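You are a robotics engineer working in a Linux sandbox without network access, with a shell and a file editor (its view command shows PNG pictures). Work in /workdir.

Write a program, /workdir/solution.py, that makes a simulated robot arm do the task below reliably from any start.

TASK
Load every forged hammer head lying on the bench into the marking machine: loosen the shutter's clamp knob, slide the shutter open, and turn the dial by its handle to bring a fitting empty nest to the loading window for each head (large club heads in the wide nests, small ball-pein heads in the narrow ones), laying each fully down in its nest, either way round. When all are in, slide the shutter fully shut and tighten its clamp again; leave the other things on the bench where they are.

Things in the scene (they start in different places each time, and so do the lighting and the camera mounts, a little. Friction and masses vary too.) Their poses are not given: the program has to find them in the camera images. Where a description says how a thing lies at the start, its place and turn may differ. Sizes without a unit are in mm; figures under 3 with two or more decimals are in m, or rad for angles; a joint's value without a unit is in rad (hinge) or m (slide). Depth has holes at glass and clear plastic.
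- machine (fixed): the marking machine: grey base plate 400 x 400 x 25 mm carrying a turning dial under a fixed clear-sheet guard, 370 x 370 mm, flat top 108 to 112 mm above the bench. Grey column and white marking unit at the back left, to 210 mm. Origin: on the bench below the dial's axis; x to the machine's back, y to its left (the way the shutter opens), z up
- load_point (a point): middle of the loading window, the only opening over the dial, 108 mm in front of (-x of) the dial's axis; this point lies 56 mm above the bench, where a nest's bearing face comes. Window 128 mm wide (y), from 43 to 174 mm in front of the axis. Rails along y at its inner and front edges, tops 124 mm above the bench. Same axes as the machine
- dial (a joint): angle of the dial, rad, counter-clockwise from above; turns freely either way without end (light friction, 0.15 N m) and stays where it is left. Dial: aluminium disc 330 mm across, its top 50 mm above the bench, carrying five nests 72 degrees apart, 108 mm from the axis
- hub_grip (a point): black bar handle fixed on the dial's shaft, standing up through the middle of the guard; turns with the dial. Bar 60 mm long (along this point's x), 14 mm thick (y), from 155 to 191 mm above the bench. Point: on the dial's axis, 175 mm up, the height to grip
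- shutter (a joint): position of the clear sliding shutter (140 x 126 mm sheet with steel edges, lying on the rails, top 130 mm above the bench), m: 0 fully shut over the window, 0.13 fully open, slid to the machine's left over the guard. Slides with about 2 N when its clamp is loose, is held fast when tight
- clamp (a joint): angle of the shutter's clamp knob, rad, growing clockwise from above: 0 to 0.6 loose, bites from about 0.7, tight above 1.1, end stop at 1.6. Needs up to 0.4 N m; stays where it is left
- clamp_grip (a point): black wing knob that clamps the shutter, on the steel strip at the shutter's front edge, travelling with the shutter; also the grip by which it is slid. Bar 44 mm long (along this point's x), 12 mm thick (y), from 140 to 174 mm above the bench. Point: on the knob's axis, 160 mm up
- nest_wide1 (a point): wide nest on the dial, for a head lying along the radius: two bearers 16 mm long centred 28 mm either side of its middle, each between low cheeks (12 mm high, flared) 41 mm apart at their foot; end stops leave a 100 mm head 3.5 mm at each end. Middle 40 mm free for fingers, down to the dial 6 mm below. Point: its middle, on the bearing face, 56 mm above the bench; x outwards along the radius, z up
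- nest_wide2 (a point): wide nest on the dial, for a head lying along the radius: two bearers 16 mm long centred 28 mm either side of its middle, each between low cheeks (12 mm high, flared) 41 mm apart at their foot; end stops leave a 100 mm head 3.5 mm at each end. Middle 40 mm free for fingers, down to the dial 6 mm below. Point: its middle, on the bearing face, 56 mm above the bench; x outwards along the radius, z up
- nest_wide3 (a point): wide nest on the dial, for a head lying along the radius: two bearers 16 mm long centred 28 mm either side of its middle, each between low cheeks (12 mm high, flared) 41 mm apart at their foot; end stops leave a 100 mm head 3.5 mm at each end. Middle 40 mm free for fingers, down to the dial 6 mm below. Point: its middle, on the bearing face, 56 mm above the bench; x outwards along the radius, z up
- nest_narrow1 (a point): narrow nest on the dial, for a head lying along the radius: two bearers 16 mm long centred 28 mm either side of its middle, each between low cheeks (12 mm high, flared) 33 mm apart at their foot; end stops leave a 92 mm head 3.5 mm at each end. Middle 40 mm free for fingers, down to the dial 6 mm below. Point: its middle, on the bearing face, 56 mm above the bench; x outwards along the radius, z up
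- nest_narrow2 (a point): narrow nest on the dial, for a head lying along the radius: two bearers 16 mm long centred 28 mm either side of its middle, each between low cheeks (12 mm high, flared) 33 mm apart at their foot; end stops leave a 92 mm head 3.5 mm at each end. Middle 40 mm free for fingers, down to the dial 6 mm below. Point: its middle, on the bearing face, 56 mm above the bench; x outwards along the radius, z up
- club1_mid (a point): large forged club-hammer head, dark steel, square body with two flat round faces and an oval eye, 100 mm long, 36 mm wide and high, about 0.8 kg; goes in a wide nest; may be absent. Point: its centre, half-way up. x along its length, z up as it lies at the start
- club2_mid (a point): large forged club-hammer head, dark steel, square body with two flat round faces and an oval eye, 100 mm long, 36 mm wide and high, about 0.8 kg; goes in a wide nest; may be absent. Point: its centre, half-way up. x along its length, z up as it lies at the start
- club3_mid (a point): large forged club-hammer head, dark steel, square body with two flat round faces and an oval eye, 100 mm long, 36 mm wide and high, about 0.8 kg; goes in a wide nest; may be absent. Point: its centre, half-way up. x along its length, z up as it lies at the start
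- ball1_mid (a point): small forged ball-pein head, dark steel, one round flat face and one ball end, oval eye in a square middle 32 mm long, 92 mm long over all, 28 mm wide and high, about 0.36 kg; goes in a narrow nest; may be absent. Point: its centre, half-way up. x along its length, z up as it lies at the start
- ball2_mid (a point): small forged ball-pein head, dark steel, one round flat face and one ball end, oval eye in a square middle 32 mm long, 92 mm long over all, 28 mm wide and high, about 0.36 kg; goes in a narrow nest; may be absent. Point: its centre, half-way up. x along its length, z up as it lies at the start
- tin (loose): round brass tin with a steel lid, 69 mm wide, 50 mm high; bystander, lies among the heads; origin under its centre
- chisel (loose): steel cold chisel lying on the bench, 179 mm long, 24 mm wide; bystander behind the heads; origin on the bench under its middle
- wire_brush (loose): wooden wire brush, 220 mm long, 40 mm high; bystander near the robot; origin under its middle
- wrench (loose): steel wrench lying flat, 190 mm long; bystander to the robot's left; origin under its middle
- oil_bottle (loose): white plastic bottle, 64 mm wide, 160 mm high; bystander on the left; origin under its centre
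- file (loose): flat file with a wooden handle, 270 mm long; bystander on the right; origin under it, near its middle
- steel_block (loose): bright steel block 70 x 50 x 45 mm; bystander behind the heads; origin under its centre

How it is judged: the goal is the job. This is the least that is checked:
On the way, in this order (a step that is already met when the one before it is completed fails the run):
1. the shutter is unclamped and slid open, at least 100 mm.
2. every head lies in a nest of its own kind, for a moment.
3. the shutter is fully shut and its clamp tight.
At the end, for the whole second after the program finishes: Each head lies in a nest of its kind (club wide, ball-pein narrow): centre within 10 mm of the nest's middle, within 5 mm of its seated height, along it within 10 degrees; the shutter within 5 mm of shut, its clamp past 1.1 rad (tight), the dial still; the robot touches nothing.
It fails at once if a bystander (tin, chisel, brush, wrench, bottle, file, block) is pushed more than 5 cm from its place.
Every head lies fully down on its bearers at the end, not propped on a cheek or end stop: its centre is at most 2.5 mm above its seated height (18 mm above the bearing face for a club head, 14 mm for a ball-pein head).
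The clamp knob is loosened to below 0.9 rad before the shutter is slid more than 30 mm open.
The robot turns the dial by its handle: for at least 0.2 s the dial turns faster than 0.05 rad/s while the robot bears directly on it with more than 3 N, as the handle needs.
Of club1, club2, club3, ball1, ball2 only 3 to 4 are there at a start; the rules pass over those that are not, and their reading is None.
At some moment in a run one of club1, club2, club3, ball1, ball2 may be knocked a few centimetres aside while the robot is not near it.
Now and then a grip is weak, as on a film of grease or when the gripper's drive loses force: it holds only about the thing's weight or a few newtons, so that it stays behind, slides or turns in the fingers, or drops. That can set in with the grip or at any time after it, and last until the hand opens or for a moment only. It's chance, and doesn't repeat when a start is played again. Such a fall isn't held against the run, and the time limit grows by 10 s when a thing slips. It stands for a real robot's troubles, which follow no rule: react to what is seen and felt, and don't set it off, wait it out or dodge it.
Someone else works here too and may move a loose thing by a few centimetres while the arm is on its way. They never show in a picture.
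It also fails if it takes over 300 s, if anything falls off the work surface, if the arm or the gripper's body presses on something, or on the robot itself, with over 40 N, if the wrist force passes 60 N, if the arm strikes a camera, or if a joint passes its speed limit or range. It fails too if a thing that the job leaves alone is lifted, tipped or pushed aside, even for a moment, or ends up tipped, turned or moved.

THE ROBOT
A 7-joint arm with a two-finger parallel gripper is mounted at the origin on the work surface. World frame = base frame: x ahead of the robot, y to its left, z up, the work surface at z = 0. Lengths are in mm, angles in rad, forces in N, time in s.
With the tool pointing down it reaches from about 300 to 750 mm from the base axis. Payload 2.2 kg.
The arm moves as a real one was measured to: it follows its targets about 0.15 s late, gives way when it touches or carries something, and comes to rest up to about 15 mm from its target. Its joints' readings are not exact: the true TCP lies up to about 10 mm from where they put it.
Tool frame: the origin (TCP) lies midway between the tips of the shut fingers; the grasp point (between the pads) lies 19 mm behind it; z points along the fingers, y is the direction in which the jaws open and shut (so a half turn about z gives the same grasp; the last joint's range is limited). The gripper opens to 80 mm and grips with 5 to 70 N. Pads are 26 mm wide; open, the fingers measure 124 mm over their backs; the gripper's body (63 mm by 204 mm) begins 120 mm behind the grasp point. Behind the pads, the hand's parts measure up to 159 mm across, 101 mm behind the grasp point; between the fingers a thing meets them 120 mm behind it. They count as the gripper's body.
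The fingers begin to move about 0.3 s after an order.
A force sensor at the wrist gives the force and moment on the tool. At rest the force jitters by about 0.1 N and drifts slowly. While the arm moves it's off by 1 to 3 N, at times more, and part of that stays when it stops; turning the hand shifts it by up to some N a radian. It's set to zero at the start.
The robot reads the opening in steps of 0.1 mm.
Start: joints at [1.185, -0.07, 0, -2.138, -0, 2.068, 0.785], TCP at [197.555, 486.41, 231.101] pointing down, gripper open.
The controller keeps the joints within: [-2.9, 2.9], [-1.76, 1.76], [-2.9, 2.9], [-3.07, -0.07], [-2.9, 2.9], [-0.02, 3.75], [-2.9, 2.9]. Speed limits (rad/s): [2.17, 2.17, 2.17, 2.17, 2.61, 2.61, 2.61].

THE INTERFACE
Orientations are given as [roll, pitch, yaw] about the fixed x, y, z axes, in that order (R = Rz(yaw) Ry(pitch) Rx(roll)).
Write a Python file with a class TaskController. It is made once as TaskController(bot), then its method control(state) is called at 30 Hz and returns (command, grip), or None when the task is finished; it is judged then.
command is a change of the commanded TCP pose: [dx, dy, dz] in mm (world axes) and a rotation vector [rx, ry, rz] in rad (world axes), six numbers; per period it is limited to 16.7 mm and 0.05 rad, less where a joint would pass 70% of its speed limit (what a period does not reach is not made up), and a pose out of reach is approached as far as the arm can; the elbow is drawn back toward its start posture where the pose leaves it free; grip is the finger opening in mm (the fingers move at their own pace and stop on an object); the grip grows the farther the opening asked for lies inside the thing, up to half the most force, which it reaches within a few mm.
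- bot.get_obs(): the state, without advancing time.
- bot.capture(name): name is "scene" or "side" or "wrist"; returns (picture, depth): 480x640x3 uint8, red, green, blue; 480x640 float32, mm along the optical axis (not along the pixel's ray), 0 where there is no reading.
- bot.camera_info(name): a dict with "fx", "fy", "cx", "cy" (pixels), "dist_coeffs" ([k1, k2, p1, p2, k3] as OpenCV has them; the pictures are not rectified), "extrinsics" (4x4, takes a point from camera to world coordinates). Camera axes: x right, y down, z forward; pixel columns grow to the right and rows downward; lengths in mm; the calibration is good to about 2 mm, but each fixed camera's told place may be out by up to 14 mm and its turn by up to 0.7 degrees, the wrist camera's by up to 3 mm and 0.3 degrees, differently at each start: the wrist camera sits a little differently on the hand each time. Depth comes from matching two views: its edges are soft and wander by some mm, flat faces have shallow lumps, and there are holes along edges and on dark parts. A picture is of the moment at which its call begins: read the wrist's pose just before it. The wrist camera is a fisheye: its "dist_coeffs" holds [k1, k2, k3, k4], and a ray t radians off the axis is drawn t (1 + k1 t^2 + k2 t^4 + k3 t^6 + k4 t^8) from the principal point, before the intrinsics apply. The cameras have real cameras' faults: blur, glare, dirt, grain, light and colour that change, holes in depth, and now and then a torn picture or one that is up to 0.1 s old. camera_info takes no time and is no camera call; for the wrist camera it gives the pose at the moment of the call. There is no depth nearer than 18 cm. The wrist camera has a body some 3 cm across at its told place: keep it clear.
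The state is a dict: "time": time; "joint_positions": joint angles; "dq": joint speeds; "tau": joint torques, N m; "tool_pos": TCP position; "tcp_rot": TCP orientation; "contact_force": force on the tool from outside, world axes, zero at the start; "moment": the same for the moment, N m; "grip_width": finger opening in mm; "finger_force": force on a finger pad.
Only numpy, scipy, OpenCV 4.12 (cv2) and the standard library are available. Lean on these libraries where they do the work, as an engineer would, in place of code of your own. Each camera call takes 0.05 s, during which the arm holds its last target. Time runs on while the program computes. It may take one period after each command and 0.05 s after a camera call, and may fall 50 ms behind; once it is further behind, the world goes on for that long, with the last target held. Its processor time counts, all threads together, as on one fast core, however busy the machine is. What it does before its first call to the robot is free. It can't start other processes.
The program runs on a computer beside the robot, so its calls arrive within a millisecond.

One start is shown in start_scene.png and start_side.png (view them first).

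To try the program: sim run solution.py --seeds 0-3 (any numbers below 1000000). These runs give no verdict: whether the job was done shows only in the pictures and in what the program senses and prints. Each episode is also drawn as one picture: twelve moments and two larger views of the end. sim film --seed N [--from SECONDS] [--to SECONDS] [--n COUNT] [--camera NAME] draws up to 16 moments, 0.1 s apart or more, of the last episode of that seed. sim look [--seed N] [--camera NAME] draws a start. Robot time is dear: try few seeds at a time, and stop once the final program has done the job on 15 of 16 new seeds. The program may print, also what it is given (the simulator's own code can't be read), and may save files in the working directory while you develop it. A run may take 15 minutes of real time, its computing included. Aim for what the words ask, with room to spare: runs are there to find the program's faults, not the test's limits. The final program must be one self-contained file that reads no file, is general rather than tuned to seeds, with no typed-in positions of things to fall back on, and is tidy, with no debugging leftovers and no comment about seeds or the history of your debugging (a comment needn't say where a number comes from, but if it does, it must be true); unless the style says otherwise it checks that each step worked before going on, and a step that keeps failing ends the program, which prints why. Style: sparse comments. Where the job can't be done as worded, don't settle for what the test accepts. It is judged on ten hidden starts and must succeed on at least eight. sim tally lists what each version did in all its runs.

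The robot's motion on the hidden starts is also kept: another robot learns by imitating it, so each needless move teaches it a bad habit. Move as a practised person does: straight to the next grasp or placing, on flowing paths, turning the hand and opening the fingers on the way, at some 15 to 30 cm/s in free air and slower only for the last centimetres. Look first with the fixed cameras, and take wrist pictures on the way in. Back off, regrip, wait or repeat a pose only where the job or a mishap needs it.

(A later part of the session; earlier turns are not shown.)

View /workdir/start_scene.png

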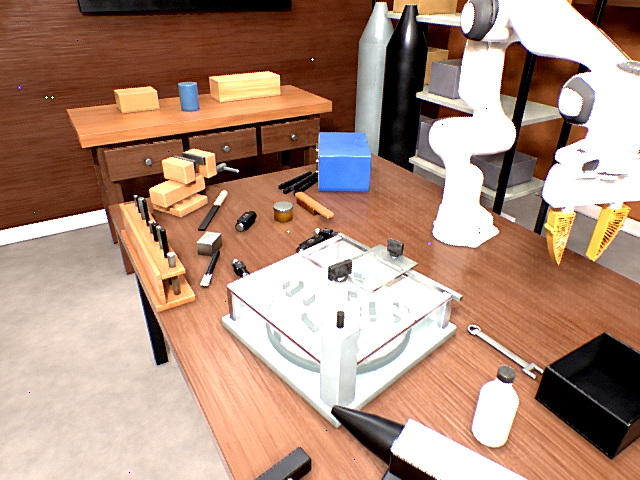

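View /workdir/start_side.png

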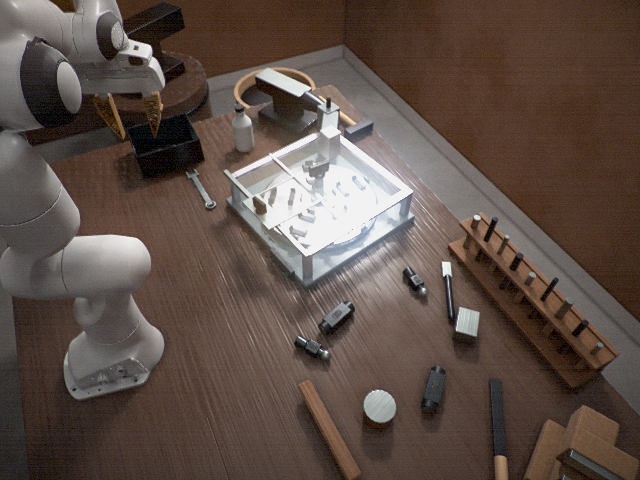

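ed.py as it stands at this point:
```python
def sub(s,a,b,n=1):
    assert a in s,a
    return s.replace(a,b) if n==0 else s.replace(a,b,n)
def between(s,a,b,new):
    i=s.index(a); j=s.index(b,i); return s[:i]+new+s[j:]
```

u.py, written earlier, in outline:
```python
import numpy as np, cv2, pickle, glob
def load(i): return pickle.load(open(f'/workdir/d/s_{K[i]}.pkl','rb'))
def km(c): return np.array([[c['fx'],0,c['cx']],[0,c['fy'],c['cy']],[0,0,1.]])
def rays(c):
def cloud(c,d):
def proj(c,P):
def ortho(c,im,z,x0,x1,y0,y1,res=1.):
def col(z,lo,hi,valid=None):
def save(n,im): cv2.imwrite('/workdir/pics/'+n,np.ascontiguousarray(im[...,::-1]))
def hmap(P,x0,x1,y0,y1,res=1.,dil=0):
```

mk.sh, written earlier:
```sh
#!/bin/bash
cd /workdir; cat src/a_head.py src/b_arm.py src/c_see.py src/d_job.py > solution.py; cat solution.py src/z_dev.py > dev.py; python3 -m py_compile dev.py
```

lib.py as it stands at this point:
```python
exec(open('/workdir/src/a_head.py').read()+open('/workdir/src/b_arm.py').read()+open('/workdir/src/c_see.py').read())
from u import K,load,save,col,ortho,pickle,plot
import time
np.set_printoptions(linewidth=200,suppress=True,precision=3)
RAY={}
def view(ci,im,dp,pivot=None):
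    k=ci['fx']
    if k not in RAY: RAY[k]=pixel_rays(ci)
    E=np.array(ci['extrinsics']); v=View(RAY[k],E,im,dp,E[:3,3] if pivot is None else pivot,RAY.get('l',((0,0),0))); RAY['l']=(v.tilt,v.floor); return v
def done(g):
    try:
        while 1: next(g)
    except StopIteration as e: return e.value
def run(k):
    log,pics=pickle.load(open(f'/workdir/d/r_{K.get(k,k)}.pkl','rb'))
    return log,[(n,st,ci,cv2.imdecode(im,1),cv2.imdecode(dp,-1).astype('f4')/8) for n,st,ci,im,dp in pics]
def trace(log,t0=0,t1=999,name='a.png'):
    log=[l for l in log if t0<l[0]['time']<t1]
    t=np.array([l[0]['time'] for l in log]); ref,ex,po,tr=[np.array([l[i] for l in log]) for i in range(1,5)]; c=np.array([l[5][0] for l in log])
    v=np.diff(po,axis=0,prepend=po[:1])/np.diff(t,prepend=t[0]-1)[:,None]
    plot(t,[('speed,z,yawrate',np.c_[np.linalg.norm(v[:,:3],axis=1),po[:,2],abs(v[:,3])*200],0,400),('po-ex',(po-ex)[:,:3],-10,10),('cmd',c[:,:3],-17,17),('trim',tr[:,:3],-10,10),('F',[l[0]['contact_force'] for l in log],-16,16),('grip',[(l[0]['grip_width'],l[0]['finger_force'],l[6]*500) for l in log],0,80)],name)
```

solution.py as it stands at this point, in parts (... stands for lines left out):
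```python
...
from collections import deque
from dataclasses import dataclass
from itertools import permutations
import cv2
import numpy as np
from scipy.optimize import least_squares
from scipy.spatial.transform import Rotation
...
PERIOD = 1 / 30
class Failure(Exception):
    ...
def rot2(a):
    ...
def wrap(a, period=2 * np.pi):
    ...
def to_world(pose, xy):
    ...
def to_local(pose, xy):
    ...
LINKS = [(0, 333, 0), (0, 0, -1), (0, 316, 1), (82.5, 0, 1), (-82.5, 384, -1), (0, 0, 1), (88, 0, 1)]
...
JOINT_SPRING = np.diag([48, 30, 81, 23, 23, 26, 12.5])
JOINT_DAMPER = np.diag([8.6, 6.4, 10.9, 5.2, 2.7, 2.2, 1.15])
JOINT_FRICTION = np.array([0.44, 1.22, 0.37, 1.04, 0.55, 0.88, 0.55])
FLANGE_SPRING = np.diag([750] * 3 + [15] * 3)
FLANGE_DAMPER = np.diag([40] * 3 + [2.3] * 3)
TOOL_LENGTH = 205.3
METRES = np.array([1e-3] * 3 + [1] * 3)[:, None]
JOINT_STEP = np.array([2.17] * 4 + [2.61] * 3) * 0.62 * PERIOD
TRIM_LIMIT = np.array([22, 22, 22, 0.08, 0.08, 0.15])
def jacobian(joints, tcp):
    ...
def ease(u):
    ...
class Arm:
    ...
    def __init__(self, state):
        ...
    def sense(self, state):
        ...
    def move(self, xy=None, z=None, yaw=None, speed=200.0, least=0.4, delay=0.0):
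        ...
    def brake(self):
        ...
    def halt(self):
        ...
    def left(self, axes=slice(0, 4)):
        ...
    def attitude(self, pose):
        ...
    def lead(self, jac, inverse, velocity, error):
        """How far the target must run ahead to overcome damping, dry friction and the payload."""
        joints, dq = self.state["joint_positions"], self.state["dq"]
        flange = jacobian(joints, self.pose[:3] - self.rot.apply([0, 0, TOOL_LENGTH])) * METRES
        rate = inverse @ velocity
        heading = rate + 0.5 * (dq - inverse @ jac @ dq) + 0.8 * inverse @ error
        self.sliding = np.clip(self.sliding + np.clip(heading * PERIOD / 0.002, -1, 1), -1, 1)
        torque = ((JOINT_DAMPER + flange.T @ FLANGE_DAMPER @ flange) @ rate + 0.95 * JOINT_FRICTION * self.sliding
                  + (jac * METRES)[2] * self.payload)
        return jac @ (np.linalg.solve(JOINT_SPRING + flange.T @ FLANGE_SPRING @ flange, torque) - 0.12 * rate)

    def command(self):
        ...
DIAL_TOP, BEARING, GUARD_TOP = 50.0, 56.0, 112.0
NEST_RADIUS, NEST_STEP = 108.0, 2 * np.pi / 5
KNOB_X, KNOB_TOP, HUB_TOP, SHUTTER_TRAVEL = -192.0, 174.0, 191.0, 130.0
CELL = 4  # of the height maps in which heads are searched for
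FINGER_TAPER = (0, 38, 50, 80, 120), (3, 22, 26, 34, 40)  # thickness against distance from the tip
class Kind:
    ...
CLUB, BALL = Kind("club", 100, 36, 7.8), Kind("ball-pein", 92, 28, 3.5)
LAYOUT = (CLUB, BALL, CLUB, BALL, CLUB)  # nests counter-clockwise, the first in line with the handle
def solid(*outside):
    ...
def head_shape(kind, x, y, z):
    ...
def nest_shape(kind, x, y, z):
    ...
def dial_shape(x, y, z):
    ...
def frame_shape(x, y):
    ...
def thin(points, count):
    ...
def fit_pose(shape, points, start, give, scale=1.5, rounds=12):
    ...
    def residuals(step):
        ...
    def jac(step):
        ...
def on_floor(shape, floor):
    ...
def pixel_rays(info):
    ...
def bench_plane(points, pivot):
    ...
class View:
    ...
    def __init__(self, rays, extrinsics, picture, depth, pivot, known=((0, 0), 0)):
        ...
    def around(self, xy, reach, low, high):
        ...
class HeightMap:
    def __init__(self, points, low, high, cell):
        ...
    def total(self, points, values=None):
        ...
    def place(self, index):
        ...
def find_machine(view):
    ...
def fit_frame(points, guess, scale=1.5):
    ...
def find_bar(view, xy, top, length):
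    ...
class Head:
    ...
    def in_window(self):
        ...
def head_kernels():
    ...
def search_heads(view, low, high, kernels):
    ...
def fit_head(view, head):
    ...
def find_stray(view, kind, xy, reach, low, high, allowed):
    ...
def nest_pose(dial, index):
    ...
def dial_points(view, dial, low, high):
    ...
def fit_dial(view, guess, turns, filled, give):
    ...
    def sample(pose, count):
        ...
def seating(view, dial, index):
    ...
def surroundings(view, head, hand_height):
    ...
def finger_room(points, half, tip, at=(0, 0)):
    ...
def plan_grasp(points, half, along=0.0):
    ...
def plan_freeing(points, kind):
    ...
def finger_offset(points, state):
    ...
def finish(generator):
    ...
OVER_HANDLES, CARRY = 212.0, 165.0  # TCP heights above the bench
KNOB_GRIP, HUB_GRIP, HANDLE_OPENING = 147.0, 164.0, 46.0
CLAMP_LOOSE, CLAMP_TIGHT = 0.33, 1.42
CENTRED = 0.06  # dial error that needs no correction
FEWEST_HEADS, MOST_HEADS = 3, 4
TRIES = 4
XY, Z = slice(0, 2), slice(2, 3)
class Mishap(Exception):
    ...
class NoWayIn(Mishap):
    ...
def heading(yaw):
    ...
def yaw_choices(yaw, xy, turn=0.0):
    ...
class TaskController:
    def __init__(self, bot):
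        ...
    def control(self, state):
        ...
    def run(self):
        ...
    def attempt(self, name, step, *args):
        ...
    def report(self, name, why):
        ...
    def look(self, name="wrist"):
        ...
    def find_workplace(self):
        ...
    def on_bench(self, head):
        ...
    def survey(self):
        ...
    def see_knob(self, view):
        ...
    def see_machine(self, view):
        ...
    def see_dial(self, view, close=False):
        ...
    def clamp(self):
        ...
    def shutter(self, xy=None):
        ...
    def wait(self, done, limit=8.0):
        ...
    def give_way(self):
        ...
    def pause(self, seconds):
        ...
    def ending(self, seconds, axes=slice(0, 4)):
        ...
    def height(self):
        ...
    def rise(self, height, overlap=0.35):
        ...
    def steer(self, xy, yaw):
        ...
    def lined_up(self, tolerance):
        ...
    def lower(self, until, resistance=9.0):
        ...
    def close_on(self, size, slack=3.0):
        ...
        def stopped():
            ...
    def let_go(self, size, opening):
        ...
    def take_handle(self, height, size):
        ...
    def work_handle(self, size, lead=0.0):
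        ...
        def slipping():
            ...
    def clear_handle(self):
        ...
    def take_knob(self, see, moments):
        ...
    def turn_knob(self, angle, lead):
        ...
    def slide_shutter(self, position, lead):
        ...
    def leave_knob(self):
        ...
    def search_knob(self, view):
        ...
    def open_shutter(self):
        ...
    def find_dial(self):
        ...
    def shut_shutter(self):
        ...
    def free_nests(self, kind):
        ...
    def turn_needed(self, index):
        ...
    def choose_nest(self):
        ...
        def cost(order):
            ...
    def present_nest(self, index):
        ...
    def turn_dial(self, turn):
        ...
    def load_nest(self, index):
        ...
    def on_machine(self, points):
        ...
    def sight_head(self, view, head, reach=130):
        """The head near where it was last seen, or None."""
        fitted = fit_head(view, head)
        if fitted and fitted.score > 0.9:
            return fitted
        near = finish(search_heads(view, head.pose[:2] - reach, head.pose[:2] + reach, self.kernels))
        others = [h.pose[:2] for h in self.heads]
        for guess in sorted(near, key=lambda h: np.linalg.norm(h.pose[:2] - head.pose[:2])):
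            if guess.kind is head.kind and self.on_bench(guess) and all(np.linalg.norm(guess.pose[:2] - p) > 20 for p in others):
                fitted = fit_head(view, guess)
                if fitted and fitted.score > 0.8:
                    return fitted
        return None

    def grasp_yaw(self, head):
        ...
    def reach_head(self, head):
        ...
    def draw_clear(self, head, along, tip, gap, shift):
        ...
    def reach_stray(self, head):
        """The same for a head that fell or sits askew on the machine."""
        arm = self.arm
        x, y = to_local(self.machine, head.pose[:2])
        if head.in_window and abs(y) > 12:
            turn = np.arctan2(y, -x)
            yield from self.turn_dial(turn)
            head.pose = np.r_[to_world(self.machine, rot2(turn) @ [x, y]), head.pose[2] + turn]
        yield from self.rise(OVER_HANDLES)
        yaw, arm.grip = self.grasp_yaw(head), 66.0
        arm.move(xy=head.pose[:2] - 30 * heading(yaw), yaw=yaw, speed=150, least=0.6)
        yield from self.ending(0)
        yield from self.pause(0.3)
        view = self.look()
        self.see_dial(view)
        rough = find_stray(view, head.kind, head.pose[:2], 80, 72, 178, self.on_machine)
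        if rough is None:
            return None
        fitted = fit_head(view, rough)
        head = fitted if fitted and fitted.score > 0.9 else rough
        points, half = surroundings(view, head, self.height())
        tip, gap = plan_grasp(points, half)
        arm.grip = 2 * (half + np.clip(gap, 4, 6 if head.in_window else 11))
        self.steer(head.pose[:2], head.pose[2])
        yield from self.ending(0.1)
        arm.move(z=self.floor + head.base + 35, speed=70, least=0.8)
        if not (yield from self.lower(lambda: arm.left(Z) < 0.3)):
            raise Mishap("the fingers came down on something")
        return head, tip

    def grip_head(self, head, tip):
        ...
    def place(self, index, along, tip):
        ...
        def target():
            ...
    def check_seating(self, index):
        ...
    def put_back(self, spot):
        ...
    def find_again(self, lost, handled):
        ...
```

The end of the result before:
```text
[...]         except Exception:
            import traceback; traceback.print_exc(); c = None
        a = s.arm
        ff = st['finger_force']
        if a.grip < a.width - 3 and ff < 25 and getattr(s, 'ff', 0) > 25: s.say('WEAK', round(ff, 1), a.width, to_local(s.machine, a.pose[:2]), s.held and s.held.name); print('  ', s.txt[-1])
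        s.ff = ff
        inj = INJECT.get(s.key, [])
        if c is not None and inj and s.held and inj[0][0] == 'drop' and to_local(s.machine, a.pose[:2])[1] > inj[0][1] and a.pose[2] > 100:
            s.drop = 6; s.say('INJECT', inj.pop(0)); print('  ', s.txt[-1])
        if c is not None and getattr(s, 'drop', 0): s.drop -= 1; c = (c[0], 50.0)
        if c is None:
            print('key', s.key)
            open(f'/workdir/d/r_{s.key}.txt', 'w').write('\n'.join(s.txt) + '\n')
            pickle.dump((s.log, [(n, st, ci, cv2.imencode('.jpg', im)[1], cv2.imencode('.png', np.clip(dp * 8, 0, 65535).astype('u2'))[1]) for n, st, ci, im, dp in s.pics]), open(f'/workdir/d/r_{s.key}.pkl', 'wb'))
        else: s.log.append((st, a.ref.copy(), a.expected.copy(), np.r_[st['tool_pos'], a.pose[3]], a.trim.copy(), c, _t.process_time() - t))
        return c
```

```bash
cd /workdir && sed -n 338,700p solution.py
```

```bash
cd /workdir && sed -n 700,1035p solution.py
```

```text

def find_machine(view):
    """Machine pose from a fixed camera: the guard's frame is searched for, then fitted."""
    points = view.around((0, 0), 1100, 110, 130)
    grid = HeightMap(points, (0, -700), (1100, 700), 10)
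    cells = np.stack(np.mgrid[-28:29, -28:29], -1).reshape(-1, 2) * grid.cell
    best = []
    for yaw in np.arange(-0.8, 0.81, 0.05):
        off = frame_shape(*to_local([0, 0, yaw], cells).T)
        kernel = np.where(off < 5, 1, -0.4 * (off > 15) * (np.hypot(*cells.T) < 260)).reshape(57, 57)
        score = cv2.filter2D(grid.seen.astype(np.float32), -1, kernel, borderType=cv2.BORDER_CONSTANT)
        best.append((score.max(), *grid.place(np.unravel_index(score.argmax(), score.shape)), yaw))
    return fit_frame(points, max(best)[1:], 4.0)


def fit_frame(points, guess, scale=1.5):
    points = points[frame_shape(*to_local(guess, points[:, :2]).T) < 22]
    if len(points) < 200:
        return None
    pose, off = fit_pose(lambda x, y, z: np.maximum(frame_shape(x, y) + 2, 0), thin(points, 900), guess,
                         (15, 15, 0.04), scale)
    return pose if np.mean(off < 3 * scale) > 0.6 else None


def find_bar(view, xy, top, length):
    """Middle and direction of a bar handle, and whether all of it was seen."""
    points = view.around(xy, length / 2 + 16, top - 7, top + 7)[:, :2]
    if len(points) < 30:
        return None
    for _ in range(2):
        middle = points.mean(0)
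        axis = np.linalg.eigh(np.cov(points.T))[1][:, 1]
        pose = np.r_[middle, np.arctan2(axis[1], axis[0])]
        local = to_local(pose, points)
        points = points[abs(local[:, 1]) < 11]
        if len(points) < 25:
            return None
    low, high = np.percentile(local, [2, 98], axis=0)
    if high[0] - low[0] < 0.65 * length:
        return None
    return np.r_[to_world(pose, (low + high) / 2), pose[2]], high[0] - low[0] > 0.88 * length


@dataclass
class Head:
    kind: Kind
    pose: np.ndarray
    base: float = 0.0  # height of what it lies on
    score: float = 0.0

    @property
    def in_window(self):
        return 0 < self.base < 90


def head_kernels():
    reach = 66 // CELL
    cells = np.stack(np.mgrid[-reach:reach + 1, -reach:reach + 1], -1) * CELL
    kernels = []
    for kind in (CLUB, BALL):
        for yaw in np.arange(18) * np.pi / 18:
            x, y = abs(np.moveaxis(to_local([0, 0, yaw], cells), -1, 0))
            x, y = x - kind.length / 2, y - kind.size / 2
            parts = [(x < -3) & (y < -3), (x < 0) & (y > 4) & (y < 12), (x > 4) & (x < 14) & (y < 0)]
            kernels.append((kind, yaw, [(p / p.sum()).astype(np.float32) for p in parts]))
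    return kernels


def search_heads(view, low, high, kernels):
    """Generator returning head-like things on the bench, best first; it yields between parts of the work."""
    p = view.points
    inside = (p[:, 0] > low[0]) & (p[:, 0] < high[0]) & (p[:, 1] > low[1]) & (p[:, 1] < high[1]) & (p[:, 2] < 90)
    p, colours = p[inside], view.colours[inside].astype(np.float32)
    grid = HeightMap(p, low, high, CELL)
    count = np.maximum(grid.total(p), 1)
    red, blue = (cv2.blur(grid.total(p, colours[:, i]) / count, (3, 3)) for i in (0, 2))
    warm = (red - blue) / (red + blue + 10)
    height = grid.height
    bench = grid.seen & (abs(height) < 5)
    wooden = warm > (np.median(warm[bench]) if bench.any() else 0.25) * 0.8 + 0.02
    clear = np.where(grid.seen, np.where(height < 15, 1, -1), 0.6).astype(np.float32)
    tops = {}
    for kind in (CLUB, BALL):
        fits = (height > kind.size - (6 if kind is CLUB else 10)) & (height < kind.size + 4)
        tops[kind] = np.where(grid.seen, np.where(fits, 1 - 0.8 * wooden, np.where(height < 12, -1, -0.2)), 0.3)
    scores = []
    for n, (kind, _, (body, sides, ends)) in enumerate(kernels):
        scores.append(cv2.filter2D(tops[kind].astype(np.float32), -1, body) * 0.6
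                      + cv2.filter2D(clear, -1, 0.2 * (sides + ends)))
        if n % 6 == 5 and height.size > 10000:
            yield
    scores = np.array(scores)
    best, heads = scores.max(0), []
    while best.max() > 0.62:
        index = np.unravel_index(best.argmax(), best.shape)
        kind, yaw, _ = kernels[scores[:, index[0], index[1]].argmax()]
        head = Head(kind, np.r_[grid.place(index), yaw], 0.0, float(best.max()))
        x, y = abs(to_local(head.pose, p[:, :2]).T)
        body = (x < 40) & (y < kind.size / 2) & (p[:, 2] > 15)
        around = (x < 70) & (y < 70) & (p[:, 2] < 4)
        if body.sum() > 15 and around.sum() > 15 and np.percentile(p[body, 2], 80) > kind.size - 4.5:
            # The file's pale handle is as big as a ball-pein head.
            if kind is CLUB or np.percentile(colours[body].mean(1), 20) < 1.35 * np.median(colours[around].mean(1)):
                heads.append(head)
        cv2.ellipse(best, index[::-1], (70 // CELL, 28 // CELL), 90 - np.degrees(yaw), 0, 360, 0, -1)
    return heads


def fit_head(view, head):
    """The head with its pose refined, scored by the share of raised points that its shape explains."""
    points = view.around(head.pose, 75, head.base - 8, head.base + head.kind.size + 6) - [0, 0, head.base]
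    x, y = abs(to_local(head.pose, points[:, :2]).T)
    points = points[(x < head.kind.length / 2 + 9) & (y < head.kind.size / 2 + 8)]
    raised = points[:, 2] > head.kind.size / 2
    if raised.sum() < 60:
        return None
    points = np.r_[thin(points[raised], 800), thin(points[points[:, 2] < 4], 500)]
    shape = on_floor(lambda x, y, z: head_shape(head.kind, x, y, z), 0)
    tries = [fit_pose(shape, points, head.pose + [0, 0, flip], (10, 10, 0.2))
             for flip in ((0,) if head.kind is CLUB else (0, np.pi))]
    pose, off = min(tries, key=lambda t: np.log1p(t[1] ** 2).sum())
    return Head(head.kind, pose, head.base, float(np.mean(abs(off[points[:, 2] > 10]) < 2.5)))


def find_stray(view, kind, xy, reach, low, high, allowed):
    """A head lying anyhow on the machine, from the largest patch of points between two heights."""
    points = view.around(xy, reach, low, high)
    points = points[allowed(points)]
    grid = HeightMap(points, xy - reach, xy + reach, 3)
    count, labels, stats, _ = cv2.connectedComponentsWithStats(
        cv2.morphologyEx(grid.seen.astype(np.uint8), cv2.MORPH_CLOSE, np.ones((3, 3))))
    if count < 2 or stats[1:, cv2.CC_STAT_AREA].max() < 70:
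        return None
    i, j = ((points[:, :2] - grid.low) / grid.cell).astype(int).T
    points = points[labels[i, j] == 1 + stats[1:, cv2.CC_STAT_AREA].argmax()]
    axis = np.linalg.eigh(np.cov(points[:, :2].T))[1][:, 1]
    pose = np.r_[points[:, :2].mean(0), np.arctan2(axis[1], axis[0])]
    local = to_local(pose, points[:, :2])
    middle = np.percentile(local, [1, 99], axis=0).mean(0)
    top = np.percentile(points[abs(local[:, 0] - middle[0]) < 16, 2], 70)
    return Head(kind, np.r_[to_world(pose, middle), pose[2]], top - kind.size)


def nest_pose(dial, index):
    """Middle of a nest, facing the dial's axis."""
    angle = dial[2] + index * NEST_STEP
    return np.r_[dial[:2] + rot2(angle) @ [NEST_RADIUS, 0], angle + np.pi]


def dial_points(view, dial, low, high):
    """Points over the dial, their heights taken against its top."""
    points = view.around(dial, 166, 38, high + 10)
    top = points[points[:, 2] < 62, 2]
    if len(top) < 300:
        return points[:0]
    points[:, 2] += DIAL_TOP - np.median(top[abs(top - np.percentile(top, 30)) < 3])
    return points[(points[:, 2] > low) & (points[:, 2] < high)]


def fit_dial(view, guess, turns, filled, give):
    """Dial pose (axis, direction of the first nest) from the window, trying the guess at each turn."""
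    points = dial_points(view, guess, 45, 71)
    shape = on_floor(dial_shape, DIAL_TOP)

    def sample(pose, count):
        keep = points
        for index in filled:
            x, y = abs(to_local(nest_pose(pose, index), keep[:, :2]).T)
            keep = keep[(x > LAYOUT[index].length / 2 + 2) | (y > LAYOUT[index].size / 2 + 2)]
        return thin(keep[keep[:, 2] > 53.7], count), thin(keep[keep[:, 2] < 52.5], count)

    if np.sum(points[:, 2] > 53.7) < 60:
        return None
    few = np.r_[thin(points[points[:, 2] > 53.7], 150), thin(points[points[:, 2] < 52.5], 150)]
    starts = guess + np.outer(turns, [0, 0, 1])
    x, y = np.concatenate([to_local(pose, few[:, :2]) for pose in starts]).T
    misfit = np.minimum(abs(shape(x, y, np.tile(few[:, 2], len(starts)))), 4).reshape(len(starts), -1).sum(1)
    start = starts[misfit.argmin()]
    raised, flat = sample(start, 600)
    if len(raised) < 60:
        return None
    pose, off = fit_pose(shape, np.r_[raised, flat], start, give)
    return pose if np.mean(abs(off[:len(raised)]) < 1.5) > 0.62 else None


def seating(view, dial, index):
    """How far the middle and the highest part of a nest's head stand too high, or None if none shows."""
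    kind, nest = LAYOUT[index], nest_pose(dial, index)
    points = dial_points(view, dial, BEARING + kind.size - 5, 112)
    x, y = to_local(nest, points[:, :2]).T
    flat = (abs(x) < (30 if kind is CLUB else 12)) & (abs(y) < kind.size / 2 - 5)
    ridge = (abs(x) < 42) & (abs(y) < 4)
    if flat.sum() < 20 or ridge.sum() < 15:
        return None
    rise = points[:, 2] - BEARING - kind.size
    return float(np.median(rise[flat])), float(np.percentile(rise[ridge], 85))


def surroundings(view, head, hand_height):
    """Raised points round a head, in its frame, and its half width as it lies."""
    half = head.kind.size / 2
    points = view.around(head.pose, 160, head.base + 3.5, min(head.base + 135, hand_height - 20))
    points = np.c_[to_local(head.pose, points[:, :2]), points[:, 2] - head.base]
    x, y, z = abs(points.T)
    middle = (x < 16) & (y < 1.5 * half) & (z > half)
    if head.base and middle.sum() > 30:
        half = max(half, np.percentile(y[middle], 97))  # it may lie rolled onto an edge
    return points[(y > half + 5) | (x > head.kind.length / 2 + 6)], half


def finger_room(points, half, tip, at=(0, 0)):
    """Gap that each finger can keep from a head without touching anything else."""
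    beside = points[(abs(points[:, 0] - at[0]) < 16) & (points[:, 2] > tip - 3)]
    room = abs(beside[:, 1] - at[1]) - half - np.interp(beside[:, 2] - tip, *FINGER_TAPER) - 1.5
    return min(np.partition(room, 12)[12], 11.0) if len(room) > 12 else 11.0


def plan_grasp(points, half, along=0.0):
    """Fingertip height above the head's base, and the gap to keep on either side."""
    options = [(tip, finger_room(points, half, tip, (along, 0))) for tip in (6.0, 10.0, min(half - 1, 17))]
    return max(options, key=lambda o: min(o[1], 5) - 0.1 * o[0])


def plan_freeing(points, kind):
    """Where along a hemmed-in head to take it and how far to draw it to get at its middle, or None."""
    half, options = kind.size / 2, []
    for along in (-30, -18, 18, 30) if kind is CLUB else (-32, 32):
        tip, gap = plan_grasp(points, half, along)
        if gap < 2:
            continue
        for shift in np.array([(50, 0), (50, 30), (50, -30), (0, 35), (0, -35)]) * np.sign(along):
            blocked = any(finger_room(points, half, tip, at + [along, 0]) < -1.5
                          or np.all(abs(points[:, :2] - at) < [kind.length / 2 + 2, half + 1], 1).sum() > 12
                          for at in np.outer([0.33, 0.66, 1], shift))
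            after = finger_room(points, half, 6, shift)
            if not blocked and after > 3:
                options.append((min(gap, 6) + min(after, 8), along, tip, gap, shift))
    return max(options, key=lambda o: o[0])[1:] if options else None


def finger_offset(points, state):
    """How far to the side the wrist camera shows a finger's inner face from where it is."""
    x, y, z = Rotation.from_euler("xyz", state["tcp_rot"]).inv().apply(points - state["tool_pos"]).T
    y = y + state["grip_width"] / 2
    face = (abs(x + 2) < 9) & (abs(y) < 6) & (z > -22) & (z < -4)
    return np.median(y[face]) if face.sum() >= 8 else None


def finish(generator):
    try:
        while True:
            next(generator)
    except StopIteration as end:
        return end.value


# ---------------------------------------------------------------- the job

OVER_HANDLES, CARRY = 212.0, 165.0  # TCP heights above the bench
KNOB_GRIP, HUB_GRIP, HANDLE_OPENING = 147.0, 164.0, 46.0
CLAMP_LOOSE, CLAMP_TIGHT = 0.33, 1.42
CENTRED = 0.06  # dial error that needs no correction
FEWEST_HEADS, MOST_HEADS = 3, 4
TRIES = 4
XY, Z = slice(0, 2), slice(2, 3)


class Mishap(Exception):
    """A step went wrong in a way that another try may put right."""


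class NoWayIn(Mishap):
    """The held head cannot go into its nest as things stand."""


def heading(yaw):
    return np.array([np.cos(yaw), np.sin(yaw)])


def yaw_choices(yaw, xy, turn=0.0):
    """The half turns of a grasp yaw that keep the last joint in range, also after a further turn."""
    azimuth = np.arctan2(xy[1], xy[0])
    first = azimuth + wrap(yaw - azimuth, np.pi)
    return [y for y in first + np.pi * np.arange(-1, 2)
            if all(-1.88 < end - azimuth < 3.5 for end in (y, y + turn))]


class TaskController:
    def __init__(self, bot):
        self.bot = bot
        self.kernels = head_kernels()
        self.rays = {name: pixel_rays(bot.camera_info(name)) for name in ("scene", "side", "wrist")}
        self.arm = None
        self.floor = None  # bench height under the hand, as the joint readings have it
        self.camera_errors = []  # of the wrist camera's mount, along the jaws
        self.machine = self.side_machine = self.dial = self.handle = self.knob = self.shut_at = None
        self.heads, self.not_heads, self.filled = [], [], []
        self.held = None
        self.job = self.run()

    def control(self, state):
        self.arm = self.arm or Arm(state)
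        self.arm.sense(state)
        try:
            next(self.job)
        except StopIteration:
            return None
        except (Failure, Mishap) as why:
            print(f"Stopped: {why}.")
            return None
        return self.arm.command()

    def run(self):
        yield from self.find_workplace()
        yield from self.attempt("opening the shutter", self.open_shutter)
        while self.heads:
            yield from self.load_nest(self.choose_nest())
        if len(self.filled) < FEWEST_HEADS:
            raise Failure(f"only {len(self.filled)} heads could be found")
        yield from self.attempt("shutting the shutter", self.shut_shutter)
        yield from self.wait(lambda: self.arm.left() <= 0)
        print(f"Done: {len(self.filled)} heads loaded, shutter shut and clamped.")

    def attempt(self, name, step, *args):
        for _ in range(TRIES):
            try:
                return (yield from step(*args))
            except Mishap as why:
                last = self.report(name, why)
            if self.height() < OVER_HANDLES - 25:
                self.arm.brake()
                yield from self.let_go(25, HANDLE_OPENING)
                yield from self.rise(OVER_HANDLES, 0.1)
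        raise Failure(f"{name} failed {TRIES} times, last because {last}")

    def report(self, name, why):
        print(f"{self.arm.time:.1f} s, {name}: {why}")
        return why

    # ---- looking

    def look(self, name="wrist"):
        arm = self.arm
        state = self.bot.get_obs()
        pos = state["tool_pos"]
        extrinsics = np.array(self.bot.camera_info(name)["extrinsics"], float)
        picture, depth = self.bot.capture(name)
        if name != "wrist":
            view = View(self.rays[name], extrinsics, picture, depth, extrinsics[:3, 3])
        else:
            error = np.median(self.camera_errors or [0])
            extrinsics[:3, 3] -= arm.rot.apply([0, error, 0])
            turn = rot2(np.arctan2(pos[1], pos[0]))
            view = View(self.rays[name], extrinsics, picture, depth, pos, (turn @ arm.lean, self.floor or 0))
            if state["grip_width"] > 40 and abs(state["grip_width"] - arm.grip) < 1:
                offset = finger_offset(view.nearest, state)
                if offset is not None:
                    self.camera_errors.append(error + offset)
            if view.plane and self.floor is None:
                self.floor, arm.lean = view.floor, view.tilt @ turn
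            elif view.plane:
                # A late picture shows the bench at a wrong height, so each counts only a little.
                self.floor += np.clip(0.7 * (view.floor - self.floor), -1, 1)
```

```text
                self.floor += np.clip(0.7 * (view.floor - self.floor), -1, 1)
                arm.lean = arm.lean + np.clip(0.5 * (view.tilt @ turn - arm.lean), -0.003, 0.003)
        arm.sense(self.bot.get_obs())
        return view

    def find_workplace(self):
        for _ in range(TRIES):
            if self.floor is None:
                self.look()
            views = [self.look(name) for name in ("side", "scene")]
            poses = [find_machine(view) for view in views]
            if poses[0] is not None and self.floor is not None:
                break
            yield
        else:
            raise Failure("the cameras do not show the bench and the machine")
        self.side_machine = poses[0]
        agreeing = [p for p in poses if p is not None and np.linalg.norm(p[:2] - poses[0][:2]) < 50]
        self.machine = np.mean(agreeing, 0)
        self.knob = np.r_[to_world(self.machine, [KNOB_X, 0]), self.machine[2] - 1.35]
        bar = find_bar(views[0], poses[0], HUB_TOP, 60)
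        self.handle = bar and bar[0][2]

    def on_bench(self, head):
        """Within reach, and not a part of the machine's base."""
        x, y = to_local(self.machine, head.pose[:2])
        return max(abs(x + 8) - 8, abs(y)) > 210 and 250 < np.linalg.norm(head.pose[:2]) < 775

    def survey(self):
        """Updates the list of heads on the bench from the side camera."""
        view = self.look("side")
        yield
        found = yield from search_heads(view, (100, -720), (800, 100), self.kernels)
        seen = []
        for head in found:
            local = to_local(self.side_machine, head.pose[:2])
            head.pose = np.r_[to_world(self.machine, local), head.pose[2] + self.machine[2] - self.side_machine[2]]
            if self.on_bench(head) and all(np.linalg.norm(head.pose[:2] - p) > 30 for p in self.not_heads):
                seen.append(head)
        if len(seen) < len(self.heads):
            seen += [old for old in self.heads if not any(
                new.kind is old.kind and np.linalg.norm(new.pose[:2] - old.pose[:2]) < 60 for new in seen)]
        self.heads = []
        for head in seen:
            if (sum(h.kind is head.kind for h in self.heads) < len(self.free_nests(head.kind))
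                    and len(self.heads) + len(self.filled) < MOST_HEADS):
                self.heads.append(head)

    def see_knob(self, view):
        """Updates the knob's pose from a wrist view and says whether it showed."""
        bar = find_bar(view, self.knob, KNOB_TOP, 44)
        if bar is None:
            return False
        (*xy, yaw), whole = bar
        if not whole:
            xy = to_world(bar[0], [to_local(bar[0], self.knob[:2])[0], 0])
        self.knob = np.r_[xy, self.machine[2] - 0.8 + wrap(yaw - self.machine[2] + 0.8, np.pi)]
        return True

    def see_machine(self, view):
        pose = fit_frame(view.around(self.machine, 300, 116, 126), self.machine, 2.5)
        if pose is not None:
            self.knob[:2] = to_world(pose, to_local(self.machine, self.knob[:2]))
            self.machine = pose
        bar = find_bar(view, self.machine, HUB_TOP, 60)
        if bar and bar[1]:
            self.handle = bar[0][2]
        return self.see_knob(view)

    def see_dial(self, view, close=False):
        """Updates the dial's pose. Close up too little shows to tell its angle, so that is kept."""
        turns = np.arange(-0.54, 0.55, 0.03)
        if close:
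            pose = fit_dial(view, self.dial, [0], self.filled, (1.5, 1.5, 0.002))
        elif self.dial is not None:
            pose = fit_dial(view, self.dial, turns, self.filled, (3, 3, 0.03))
        elif self.handle is not None:
            turns = turns[abs(turns) < 0.2]
            pose = fit_dial(view, np.r_[self.machine[:2], self.handle], np.r_[turns, turns + np.pi], [], (3, 3, 0.03))
        else:
            return False
        if pose is None or np.linalg.norm(pose[:2] - self.machine[:2]) > 10:
            return False
        self.dial = pose
        return True

    def clamp(self):
        return self.machine[2] - self.knob[2]

    def shutter(self, xy=None):
        return to_local(self.machine, self.knob[:2] if xy is None else xy)[1] - (self.shut_at or 0.0)

    # ---- moving

    def wait(self, done, limit=8.0):
        """Lets the arm go on until done() holds, watching a held head; False if time ran out."""
        arm, end = self.arm, self.arm.time + limit
        while not done():
            if arm.time > end:
                return False
            if self.held and arm.width < self.held.size - 7:
                raise Mishap("the head slipped out of the fingers")
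            if np.linalg.norm(arm.force) > 32:
                yield from self.give_way()
                raise Mishap("the hand met too much force")
            yield
        return True

    def give_way(self):
        self.arm.halt()
        away = self.arm.pose[:3] + 0.1 * self.arm.force
        self.arm.move(xy=away[:2], z=away[2], least=0.2)
        for _ in range(15):
            yield

    def pause(self, seconds):
        yield from self.wait(lambda: False, seconds)

    def ending(self, seconds, axes=slice(0, 4)):
        yield from self.wait(lambda: self.arm.left(axes) <= seconds)

    def height(self):
        return self.arm.pose[2] - self.floor

    def rise(self, height, overlap=0.35):
        """Starts going straight up and returns when a sideways move may blend in."""
        self.arm.stiff[:] = 1
        if self.arm.goal[2] < self.floor + height - 3:
            self.arm.move(z=self.floor + height, speed=160, least=0.65)
        yield from self.ending(overlap, Z)

    def steer(self, xy, yaw):
        """Bends the moves under way towards a corrected target."""
        arm = self.arm
        arm.move(xy=xy, yaw=arm.goal[3] + wrap(yaw - arm.goal[3], np.pi), speed=70, least=max(0.4, arm.left(XY)))

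    def lined_up(self, tolerance):
        arm = self.arm
        return np.linalg.norm(arm.pose[:2] - arm.goal[:2]) < tolerance and abs(arm.pose[3] - arm.goal[3]) < tolerance / 50

    def lower(self, until, resistance=9.0):
        """Waits on a descent; False, with the descent stopped, if something pushes back."""
        arm, unloaded = self.arm, self.arm.force[2]
        yield from self.wait(lambda: until() or arm.force[2] - unloaded > resistance or arm.pose[2] - arm.expected[2] > 12)
        if until():
            return True
        arm.halt()
        return False

    def close_on(self, size, slack=3.0):
        """Shuts the fingers; True once they rest on something of this size."""
        arm, widths = self.arm, deque(maxlen=4)
        arm.grip, begun = max(size - 14.0, 0.0), arm.time + 0.4

        def stopped():
            widths.append(arm.width)
            touching = arm.state["finger_force"] > 2
            if touching:
                arm.stiff[:3] = 0
            return arm.time > begun and abs(widths[0] - arm.width) < 0.4 and (touching or arm.width < size - 5)

        yield from self.wait(stopped, 2.0)
        return -5 < arm.width - size < slack

    def let_go(self, size, opening):
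        self.held, self.arm.payload, self.arm.grip = None, 0.0, opening
        yield from self.wait(lambda: self.arm.width > min(size + 5, opening - 1), 1.5)

    # ---- handles

    def take_handle(self, height, size):
        arm = self.arm
        yield from self.wait(lambda: self.lined_up(50) and arm.left() < 0.42, 6)
        arm.move(z=self.floor + height, speed=75, least=0.8)
        if not (yield from self.lower(lambda: arm.left(Z) < 0.15)):
            raise Mishap("the fingers came down on the handle")
        if not (yield from self.close_on(size)):
            raise Mishap("the fingers did not close on the handle")

    def work_handle(self, size, lead=0.0):
        """Waits for the moves under way; False if the handle forces the fingers or holds the hand back."""
        arm = self.arm

        def slipping():
            return abs(arm.width - size + 1) > 4.5 or np.linalg.norm(arm.force) > 25

        yield from self.wait(lambda: arm.left() <= lead or slipping())
        if not slipping():
            return True
        arm.halt()
        return False

    def clear_handle(self):
        """Lifts the open hand until the handle is far enough off to show in depth."""
        self.arm.stiff[:] = 1
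        self.arm.move(z=self.floor + OVER_HANDLES + 12, least=0.85)
        yield from self.wait(lambda: self.height() > 194, 2)

    def take_knob(self, see, moments):
        arm = self.arm
        arm.grip = HANDLE_OPENING
        arm.move(xy=self.knob[:2], z=self.floor + OVER_HANDLES, yaw=self.knob[2], speed=180, least=0.7)
        for left in moments:
            yield from self.ending(left)
            shown = see(self.look())
            self.steer(self.knob[:2], self.knob[2])
            yield
        for _ in range(TRIES):
            if shown:
                break
            yield from self.pause(0.2)
            view = self.look()
            shown = see(view) or self.search_knob(view)
            self.steer(self.knob[:2], self.knob[2])
        if not shown:
            raise Mishap("the clamp knob does not show")
        yield from self.take_handle(KNOB_GRIP, 12)

    def turn_knob(self, angle, lead):
        self.arm.move(yaw=self.machine[2] - angle, least=0.5)
        return (yield from self.work_handle(12, lead))

    def slide_shutter(self, position, lead):
        arm = self.arm
        along = heading(self.machine[2] + np.pi / 2)
        arm.move(xy=arm.goal[:2] + along * (position - self.shutter(arm.goal[:2])), speed=105, least=0.5)
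        return (yield from self.work_handle(12, lead))

    def leave_knob(self):
        """Lets go, then looks at the knob on the way up."""
        yield from self.let_go(12, HANDLE_OPENING)
        self.knob = self.arm.pose[[0, 1, 3]]
        yield from self.clear_handle()
        for _ in range(3):
            view = self.look()
            if self.see_knob(view):
                return view
            yield from self.pause(0.15)
        if self.search_knob(view):
            return view
        raise Mishap("the clamp knob does not show")

    def search_knob(self, view):
        expected = self.knob.copy()
        for y in np.arange(0, SHUTTER_TRAVEL + 1, 13):
            self.knob[:2] = to_world(self.machine, [KNOB_X, y])
            if self.see_knob(view):
                return self.see_knob(view)
        self.knob = expected
        return False

    def open_shutter(self):
        yield from self.take_knob(self.see_machine, (0.8, 0.3))
        if self.shut_at is None:
            self.shut_at = self.shutter()
        if (yield from self.turn_knob(CLAMP_LOOSE, 0.15)):
            yield from self.slide_shutter(SHUTTER_TRAVEL + 5, 0.05)
        for _ in range(TRIES):
            if len(self.heads) < FEWEST_HEADS:
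                yield from self.survey()
        view = yield from self.leave_knob()
        if self.shutter() < SHUTTER_TRAVEL - 7:
            raise Mishap(f"the shutter is only {self.shutter():.0f} mm open")
        if not self.see_dial(view):
            yield from self.find_dial()

    def find_dial(self):
        """Looks straight into the window when the dial was not made out in passing."""
        yield from self.rise(OVER_HANDLES + 15)
        self.arm.move(xy=to_world(self.machine, [-120, 0]), yaw=self.machine[2], least=0.8)
        yield from self.ending(0)
        for _ in range(TRIES):
            yield from self.pause(0.2)
            view = self.look()
            bar = find_bar(view, self.machine, HUB_TOP, 60)
            if bar and self.dial is None:
                self.handle = bar[0][2]
            elif bar:
                self.dial[2] += wrap(bar[0][2] - self.dial[2], np.pi)
            if self.see_dial(view):
                return
        raise Failure("the nests cannot be made out through the window")

    def shut_shutter(self):
        yield from self.rise(OVER_HANDLES)
        yield from self.take_knob(self.see_knob, (0.1,))
        going = True
        if self.shutter() > 2.5:
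            if self.clamp() > 0.55:
                going = yield from self.turn_knob(CLAMP_LOOSE, 0.15)
            going = going and (yield from self.slide_shutter(-5, 0))
            going = going and (yield from self.wait(lambda: self.shutter(self.arm.pose[:2]) < 4, 0.6))
        if going:
            yield from self.turn_knob(CLAMP_TIGHT, 0)
        yield from self.leave_knob()
        if self.shutter() > 3 or self.clamp() < 1.22:
            raise Mishap(f"the shutter stands {self.shutter():.1f} mm open, its clamp at {self.clamp():.2f} rad")

    # ---- dial

    def free_nests(self, kind):
        return [i for i in range(5) if LAYOUT[i] is kind and i not in self.filled]

    def turn_needed(self, index):
        return wrap(self.machine[2] - nest_pose(self.dial, index)[2])

    def choose_nest(self):
        """First nest of the order that loads the remaining heads with the least turning."""
        def cost(order):
            total, turned = 0.0, 0.0
            for index in order:
                turn = wrap(self.turn_needed(index) - turned)
                if abs(turn) > CENTRED:
                    total += abs(turn) + (3 if yaw_choices(self.dial[2] + turned, self.dial, turn) else 6)
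                turned += turn
            return total

        wanted = sorted(h.kind.name for h in self.heads)
        free = self.free_nests(CLUB) + self.free_nests(BALL)
        return min((order for order in permutations(free, len(wanted))
                    if sorted(LAYOUT[i].name for i in order) == wanted), key=cost)[0]

    def present_nest(self, index):
        turn = self.turn_needed(index)
        if abs(turn) < CENTRED:
            return
        if not yaw_choices(self.dial[2], self.dial, turn):
            yield from self.turn_dial(turn / 2)
        yield from self.turn_dial(self.turn_needed(index))
        if abs(self.turn_needed(index)) > 1.4 * CENTRED:
            raise Mishap("the nest did not come to the window")

    def turn_dial(self, turn):
        arm = self.arm
        yield from self.rise(OVER_HANDLES)
        choices = yaw_choices(self.dial[2], self.dial, turn)
```

```bash
cd /workdir && cat > /tmp/e.py <<'E'
import sys; sys.path.insert(0,'/workdir')
from ed import *
p='src/b_arm.py'; s=open(p).read()
s=sub(s,"heading = rate +","drift = rate +"); s=sub(s,"np.clip(heading * PERIOD","np.clip(drift * PERIOD")
open(p,'w').write(s)
p='src/d_job.py'; s=open(p).read()
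s=sub(s,"""        arm = self.arm
        return np.linalg.norm(arm.pose[:2] - arm.goal[:2]) < tolerance and abs(arm.pose[3] - arm.goal[3]) < tolerance / 50
""","""        off = self.arm.pose - self.arm.goal
        return np.linalg.norm(off[:2]) < tolerance and abs(off[3]) < tolerance / 50
""")
s=sub(s,"""until() or arm.force[2] - unloaded > resistance or arm.pose[2] - arm.expected[2] > 12)""","""until() or arm.force[2] - unloaded > resistance
                             or arm.pose[2] - arm.expected[2] > 12)""")
s=sub(s,"""            if guess.kind is head.kind and self.on_bench(guess) and all(np.linalg.norm(guess.pose[:2] - p) > 20 for p in others):
""","""            another = any(np.linalg.norm(guess.pose[:2] - p) <= 20 for p in others)
            if guess.kind is head.kind and self.on_bench(guess) and not another:
""")
s=sub(s,'"""The same for a head that fell or sits askew on the machine."""','"""Like reach_head, for a head that fell on the machine or sits askew in it."""')
s=sub(s,"self.machine[2] - 1.35]","self.machine[2] - CLAMP_TIGHT]")
open(p,'w').write(s)
E
python3 /tmp/e.py && ./mk.sh && awk 'length>120' solution.py; python3 -m pyflakes solution.py 2>&1 | head; time sim run dev.py --seeds 30-31
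```

```text
seed 30: ran (60.02 s, 0.37 s of it while the program computed)
  peaks (forces smoothed over 0.04 s; joint_speed as a share of its limit): {'wrist_N': 11.82, 'joint_speed': 0.56}
  printed:
    Done: 3 heads loaded, shutter shut and clamped.
    key 107978
seed 31: ran (73.23 s, 0.4 s of it while the program computed)
  peaks (forces smoothed over 0.04 s; joint_speed as a share of its limit): {'wrist_N': 12.35, 'joint_speed': 0.56}; upsets: ['club2 was moved 18 mm at 14.3 s', 'ball2 knocked at 41.4 s']
  printed:
    Done: 4 heads loaded, shutter shut and clamped.
    key 108343
seed 30 drawn, picture: /workdir/pics/film_70_30.png
seed 31 drawn, picture: /workdir/pics/film_70_31.png
2 run

real	2m17.516s
user	0m0.024s
sys	0m0.021s
```

View /workdir/pics/film_70_31.png

```bash
cd /workdir && python3 acc.py 107978 108343; grep -E "closed|release|seating|knob|!!" d/r_108343.txt; python3 -c "
import lib
from u import *
lib.trace(run(108343)[0],0,38)"
```

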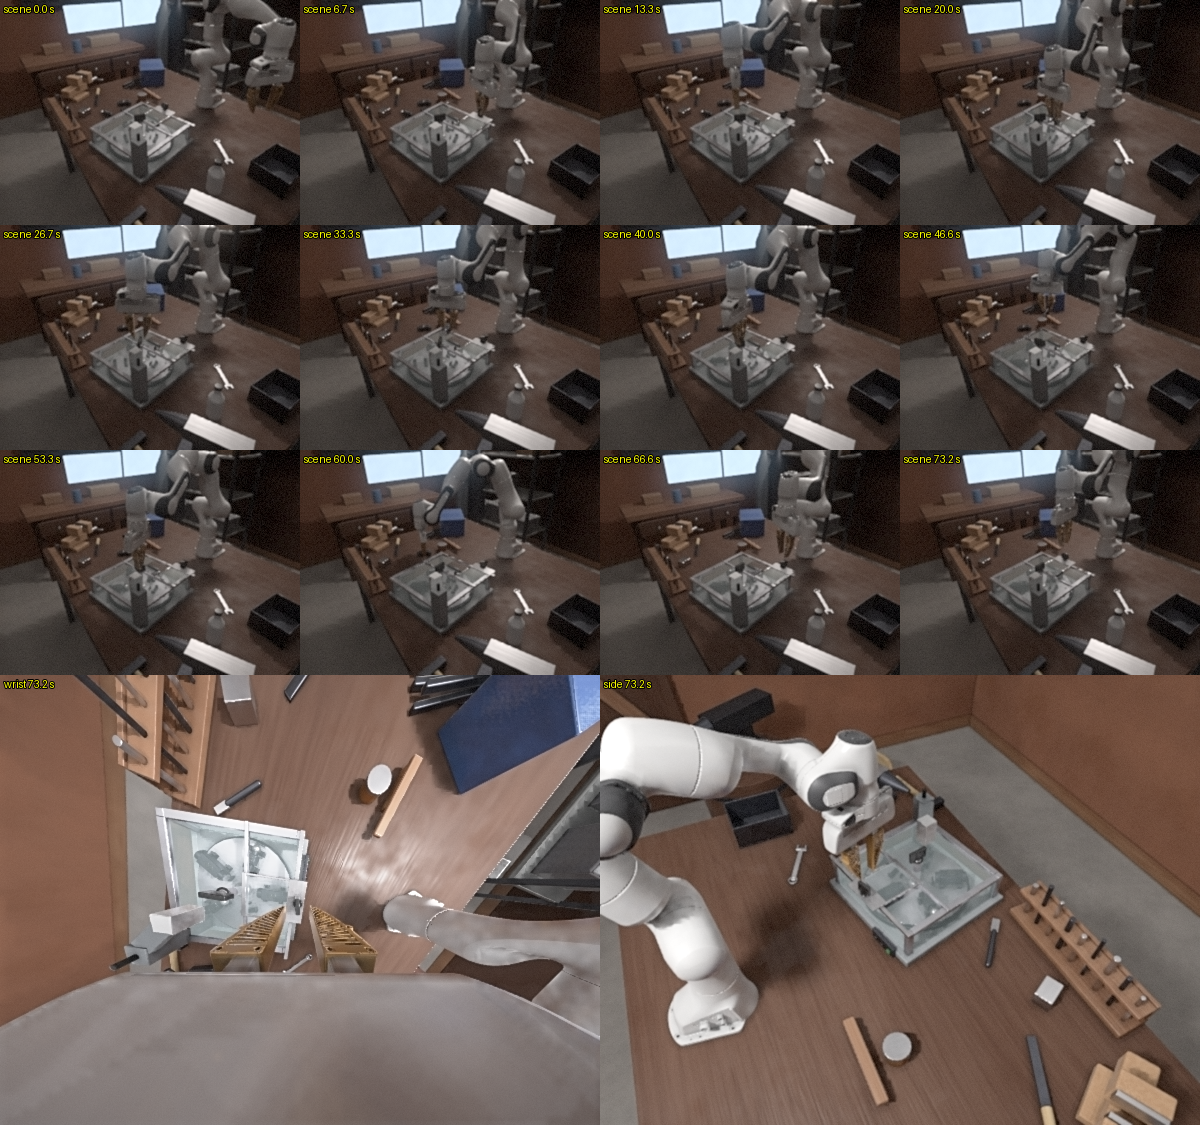

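```text
107978 [('b', [-1.0, -0.8], 0.021), ('c', [0.6, 0.6], 0.014), ('b', [-0.3, -1.0], 0.008)]
108343 [('b', [0.1, 0.3], -0.019), ('c', [0.2, -1.4], 0.01), ('b', [0.3, -1.1], 0.002), ('c', [0.1, 0.4], -0.001)]
  2.23 #3 z216 knob True [-191.75    0.14] 1.44 [626.683, 116.032, 0.191]
  2.75 #4 z211 knob True [-192.25   -1.38] 1.44 [627.996, 115.775, 0.192]
  4.37 #4 z146 closed True 10.08 35.0 [ 0.05 -0.07 -1.41 -0.  ] [ 0.61 -0.63 -1.58] 2.1
  7.08 #5 z146 release 10.08 [ 0.81 -3.92 -1.19  0.  ] [-0.3  -1.95 -1.29]
  8.18 #6 z203 knob True [-192.19  129.31] 0.42 [627.996, 115.775, 0.192]
 10.90 #6 z164 closed True 11.969999999999999 35.0 [ 0.37  0.46 -0.23  0.  ] [-0.64 -0.47  1.41] 2.1
 11.62 #7 z164 release 12.095999999999998 [ 0.35  0.46 -0.25  0.02] [ 0.1  -0.83  1.49]
 16.70 #12 z5 closed True 25.956 35.0 [-0.71 -0.5  -0.85  0.  ] [-0.94 -0.03  2.34] 2.1
 20.90 #16 z63 release 25.451999999999998 [0.78 0.43 3.28 0.  ] [-1.57 -0.63  2.94]
 21.97 #17 z153 seating [-0.46 -0.01]
 24.12 #17 z163 closed True 11.969999999999999 35.0 [ 0.3  -0.37 -0.73 -0.  ] [-1.56 -0.9   2.08] 2.1
 25.60 #18 z163 release 11.969999999999999 [ 0.24  0.11 -0.66 -0.03] [ 0.43 -0.07 -1.19]
 30.58 #23 z5 closed True 34.272 35.0 [ 0.45  0.68 -0.82  0.01] [ 0.62  0.39 -1.26] 2.2
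 35.42 #27 z61 release 34.272 [ 0.49 -0.04  1.42 -0.  ] [-2.01 -0.63 -2.4 ]
 36.48 #28 z153 seating [0.19 0.99]
 38.63 #28 z163 closed True 11.969999999999999 35.0 [ 0.75 -0.06 -0.67 -0.  ] [-0.53 -0.33  1.08] 2.1
 40.15 #29 z163 release 11.844000000000001 [-0.08  0.15 -0.66 -0.02] [-0.5  -0.21 -0.32]
 45.33 #34 z5 closed True 25.704 35.0 [-0.5  -0.4  -1.06  0.  ] [-0.13 -0.46 -1.76] 2.1
 49.33 #38 z61 release 25.704 [-0.1  -0.05  1.12  0.  ] [-1.73 -0.77 -0.33]
 50.40 #39 z153 seating [-0.4  0.4]
 52.95 #39 z163 closed True 11.969999999999999 35.0 [ 0.13 -0.29 -0.6  -0.  ] [-2.17 -1.01  1.82] 2.1
 54.47 #40 z163 release 11.969999999999999 [ 0.23 -0.05 -0.55 -0.02] [-0.   -0.23 -1.63]
 59.92 #45 z5 closed True 34.272 35.0 [-0.07  0.03 -0.9   0.  ] [-1.12  0.35  2.54] 2.1
 64.25 #49 z61 release 34.272 [0.04 0.19 1.68 0.  ] [-2.59 -1.14 -3.92]
 65.33 #51 z154 seating [0.16 1.04]
 66.12 #52 z215 knob True [-192.2   128.11] 0.36 [627.996, 115.775, 0.192]
 67.77 #52 z146 closed True 9.953999999999999 35.0 [ 1.25  0.39 -0.94  0.  ] [ 0.33 -0.78 -0.96] 2.1
 70.33 #52 z146 release 9.953999999999999 [-0.49  4.35 -1.09  0.04] [-1.26  1.97 -0.02]
 71.43 #53 z204 knob True [-191.9    -2.63] 1.45 [627.996, 115.775, 0.192]
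Traceback (most recent call last):
  File "<string>", line 4, in <module>
    lib.trace(run(108343)[0],0,38)
              ^^^
NameError: name 'run' is not defined
```

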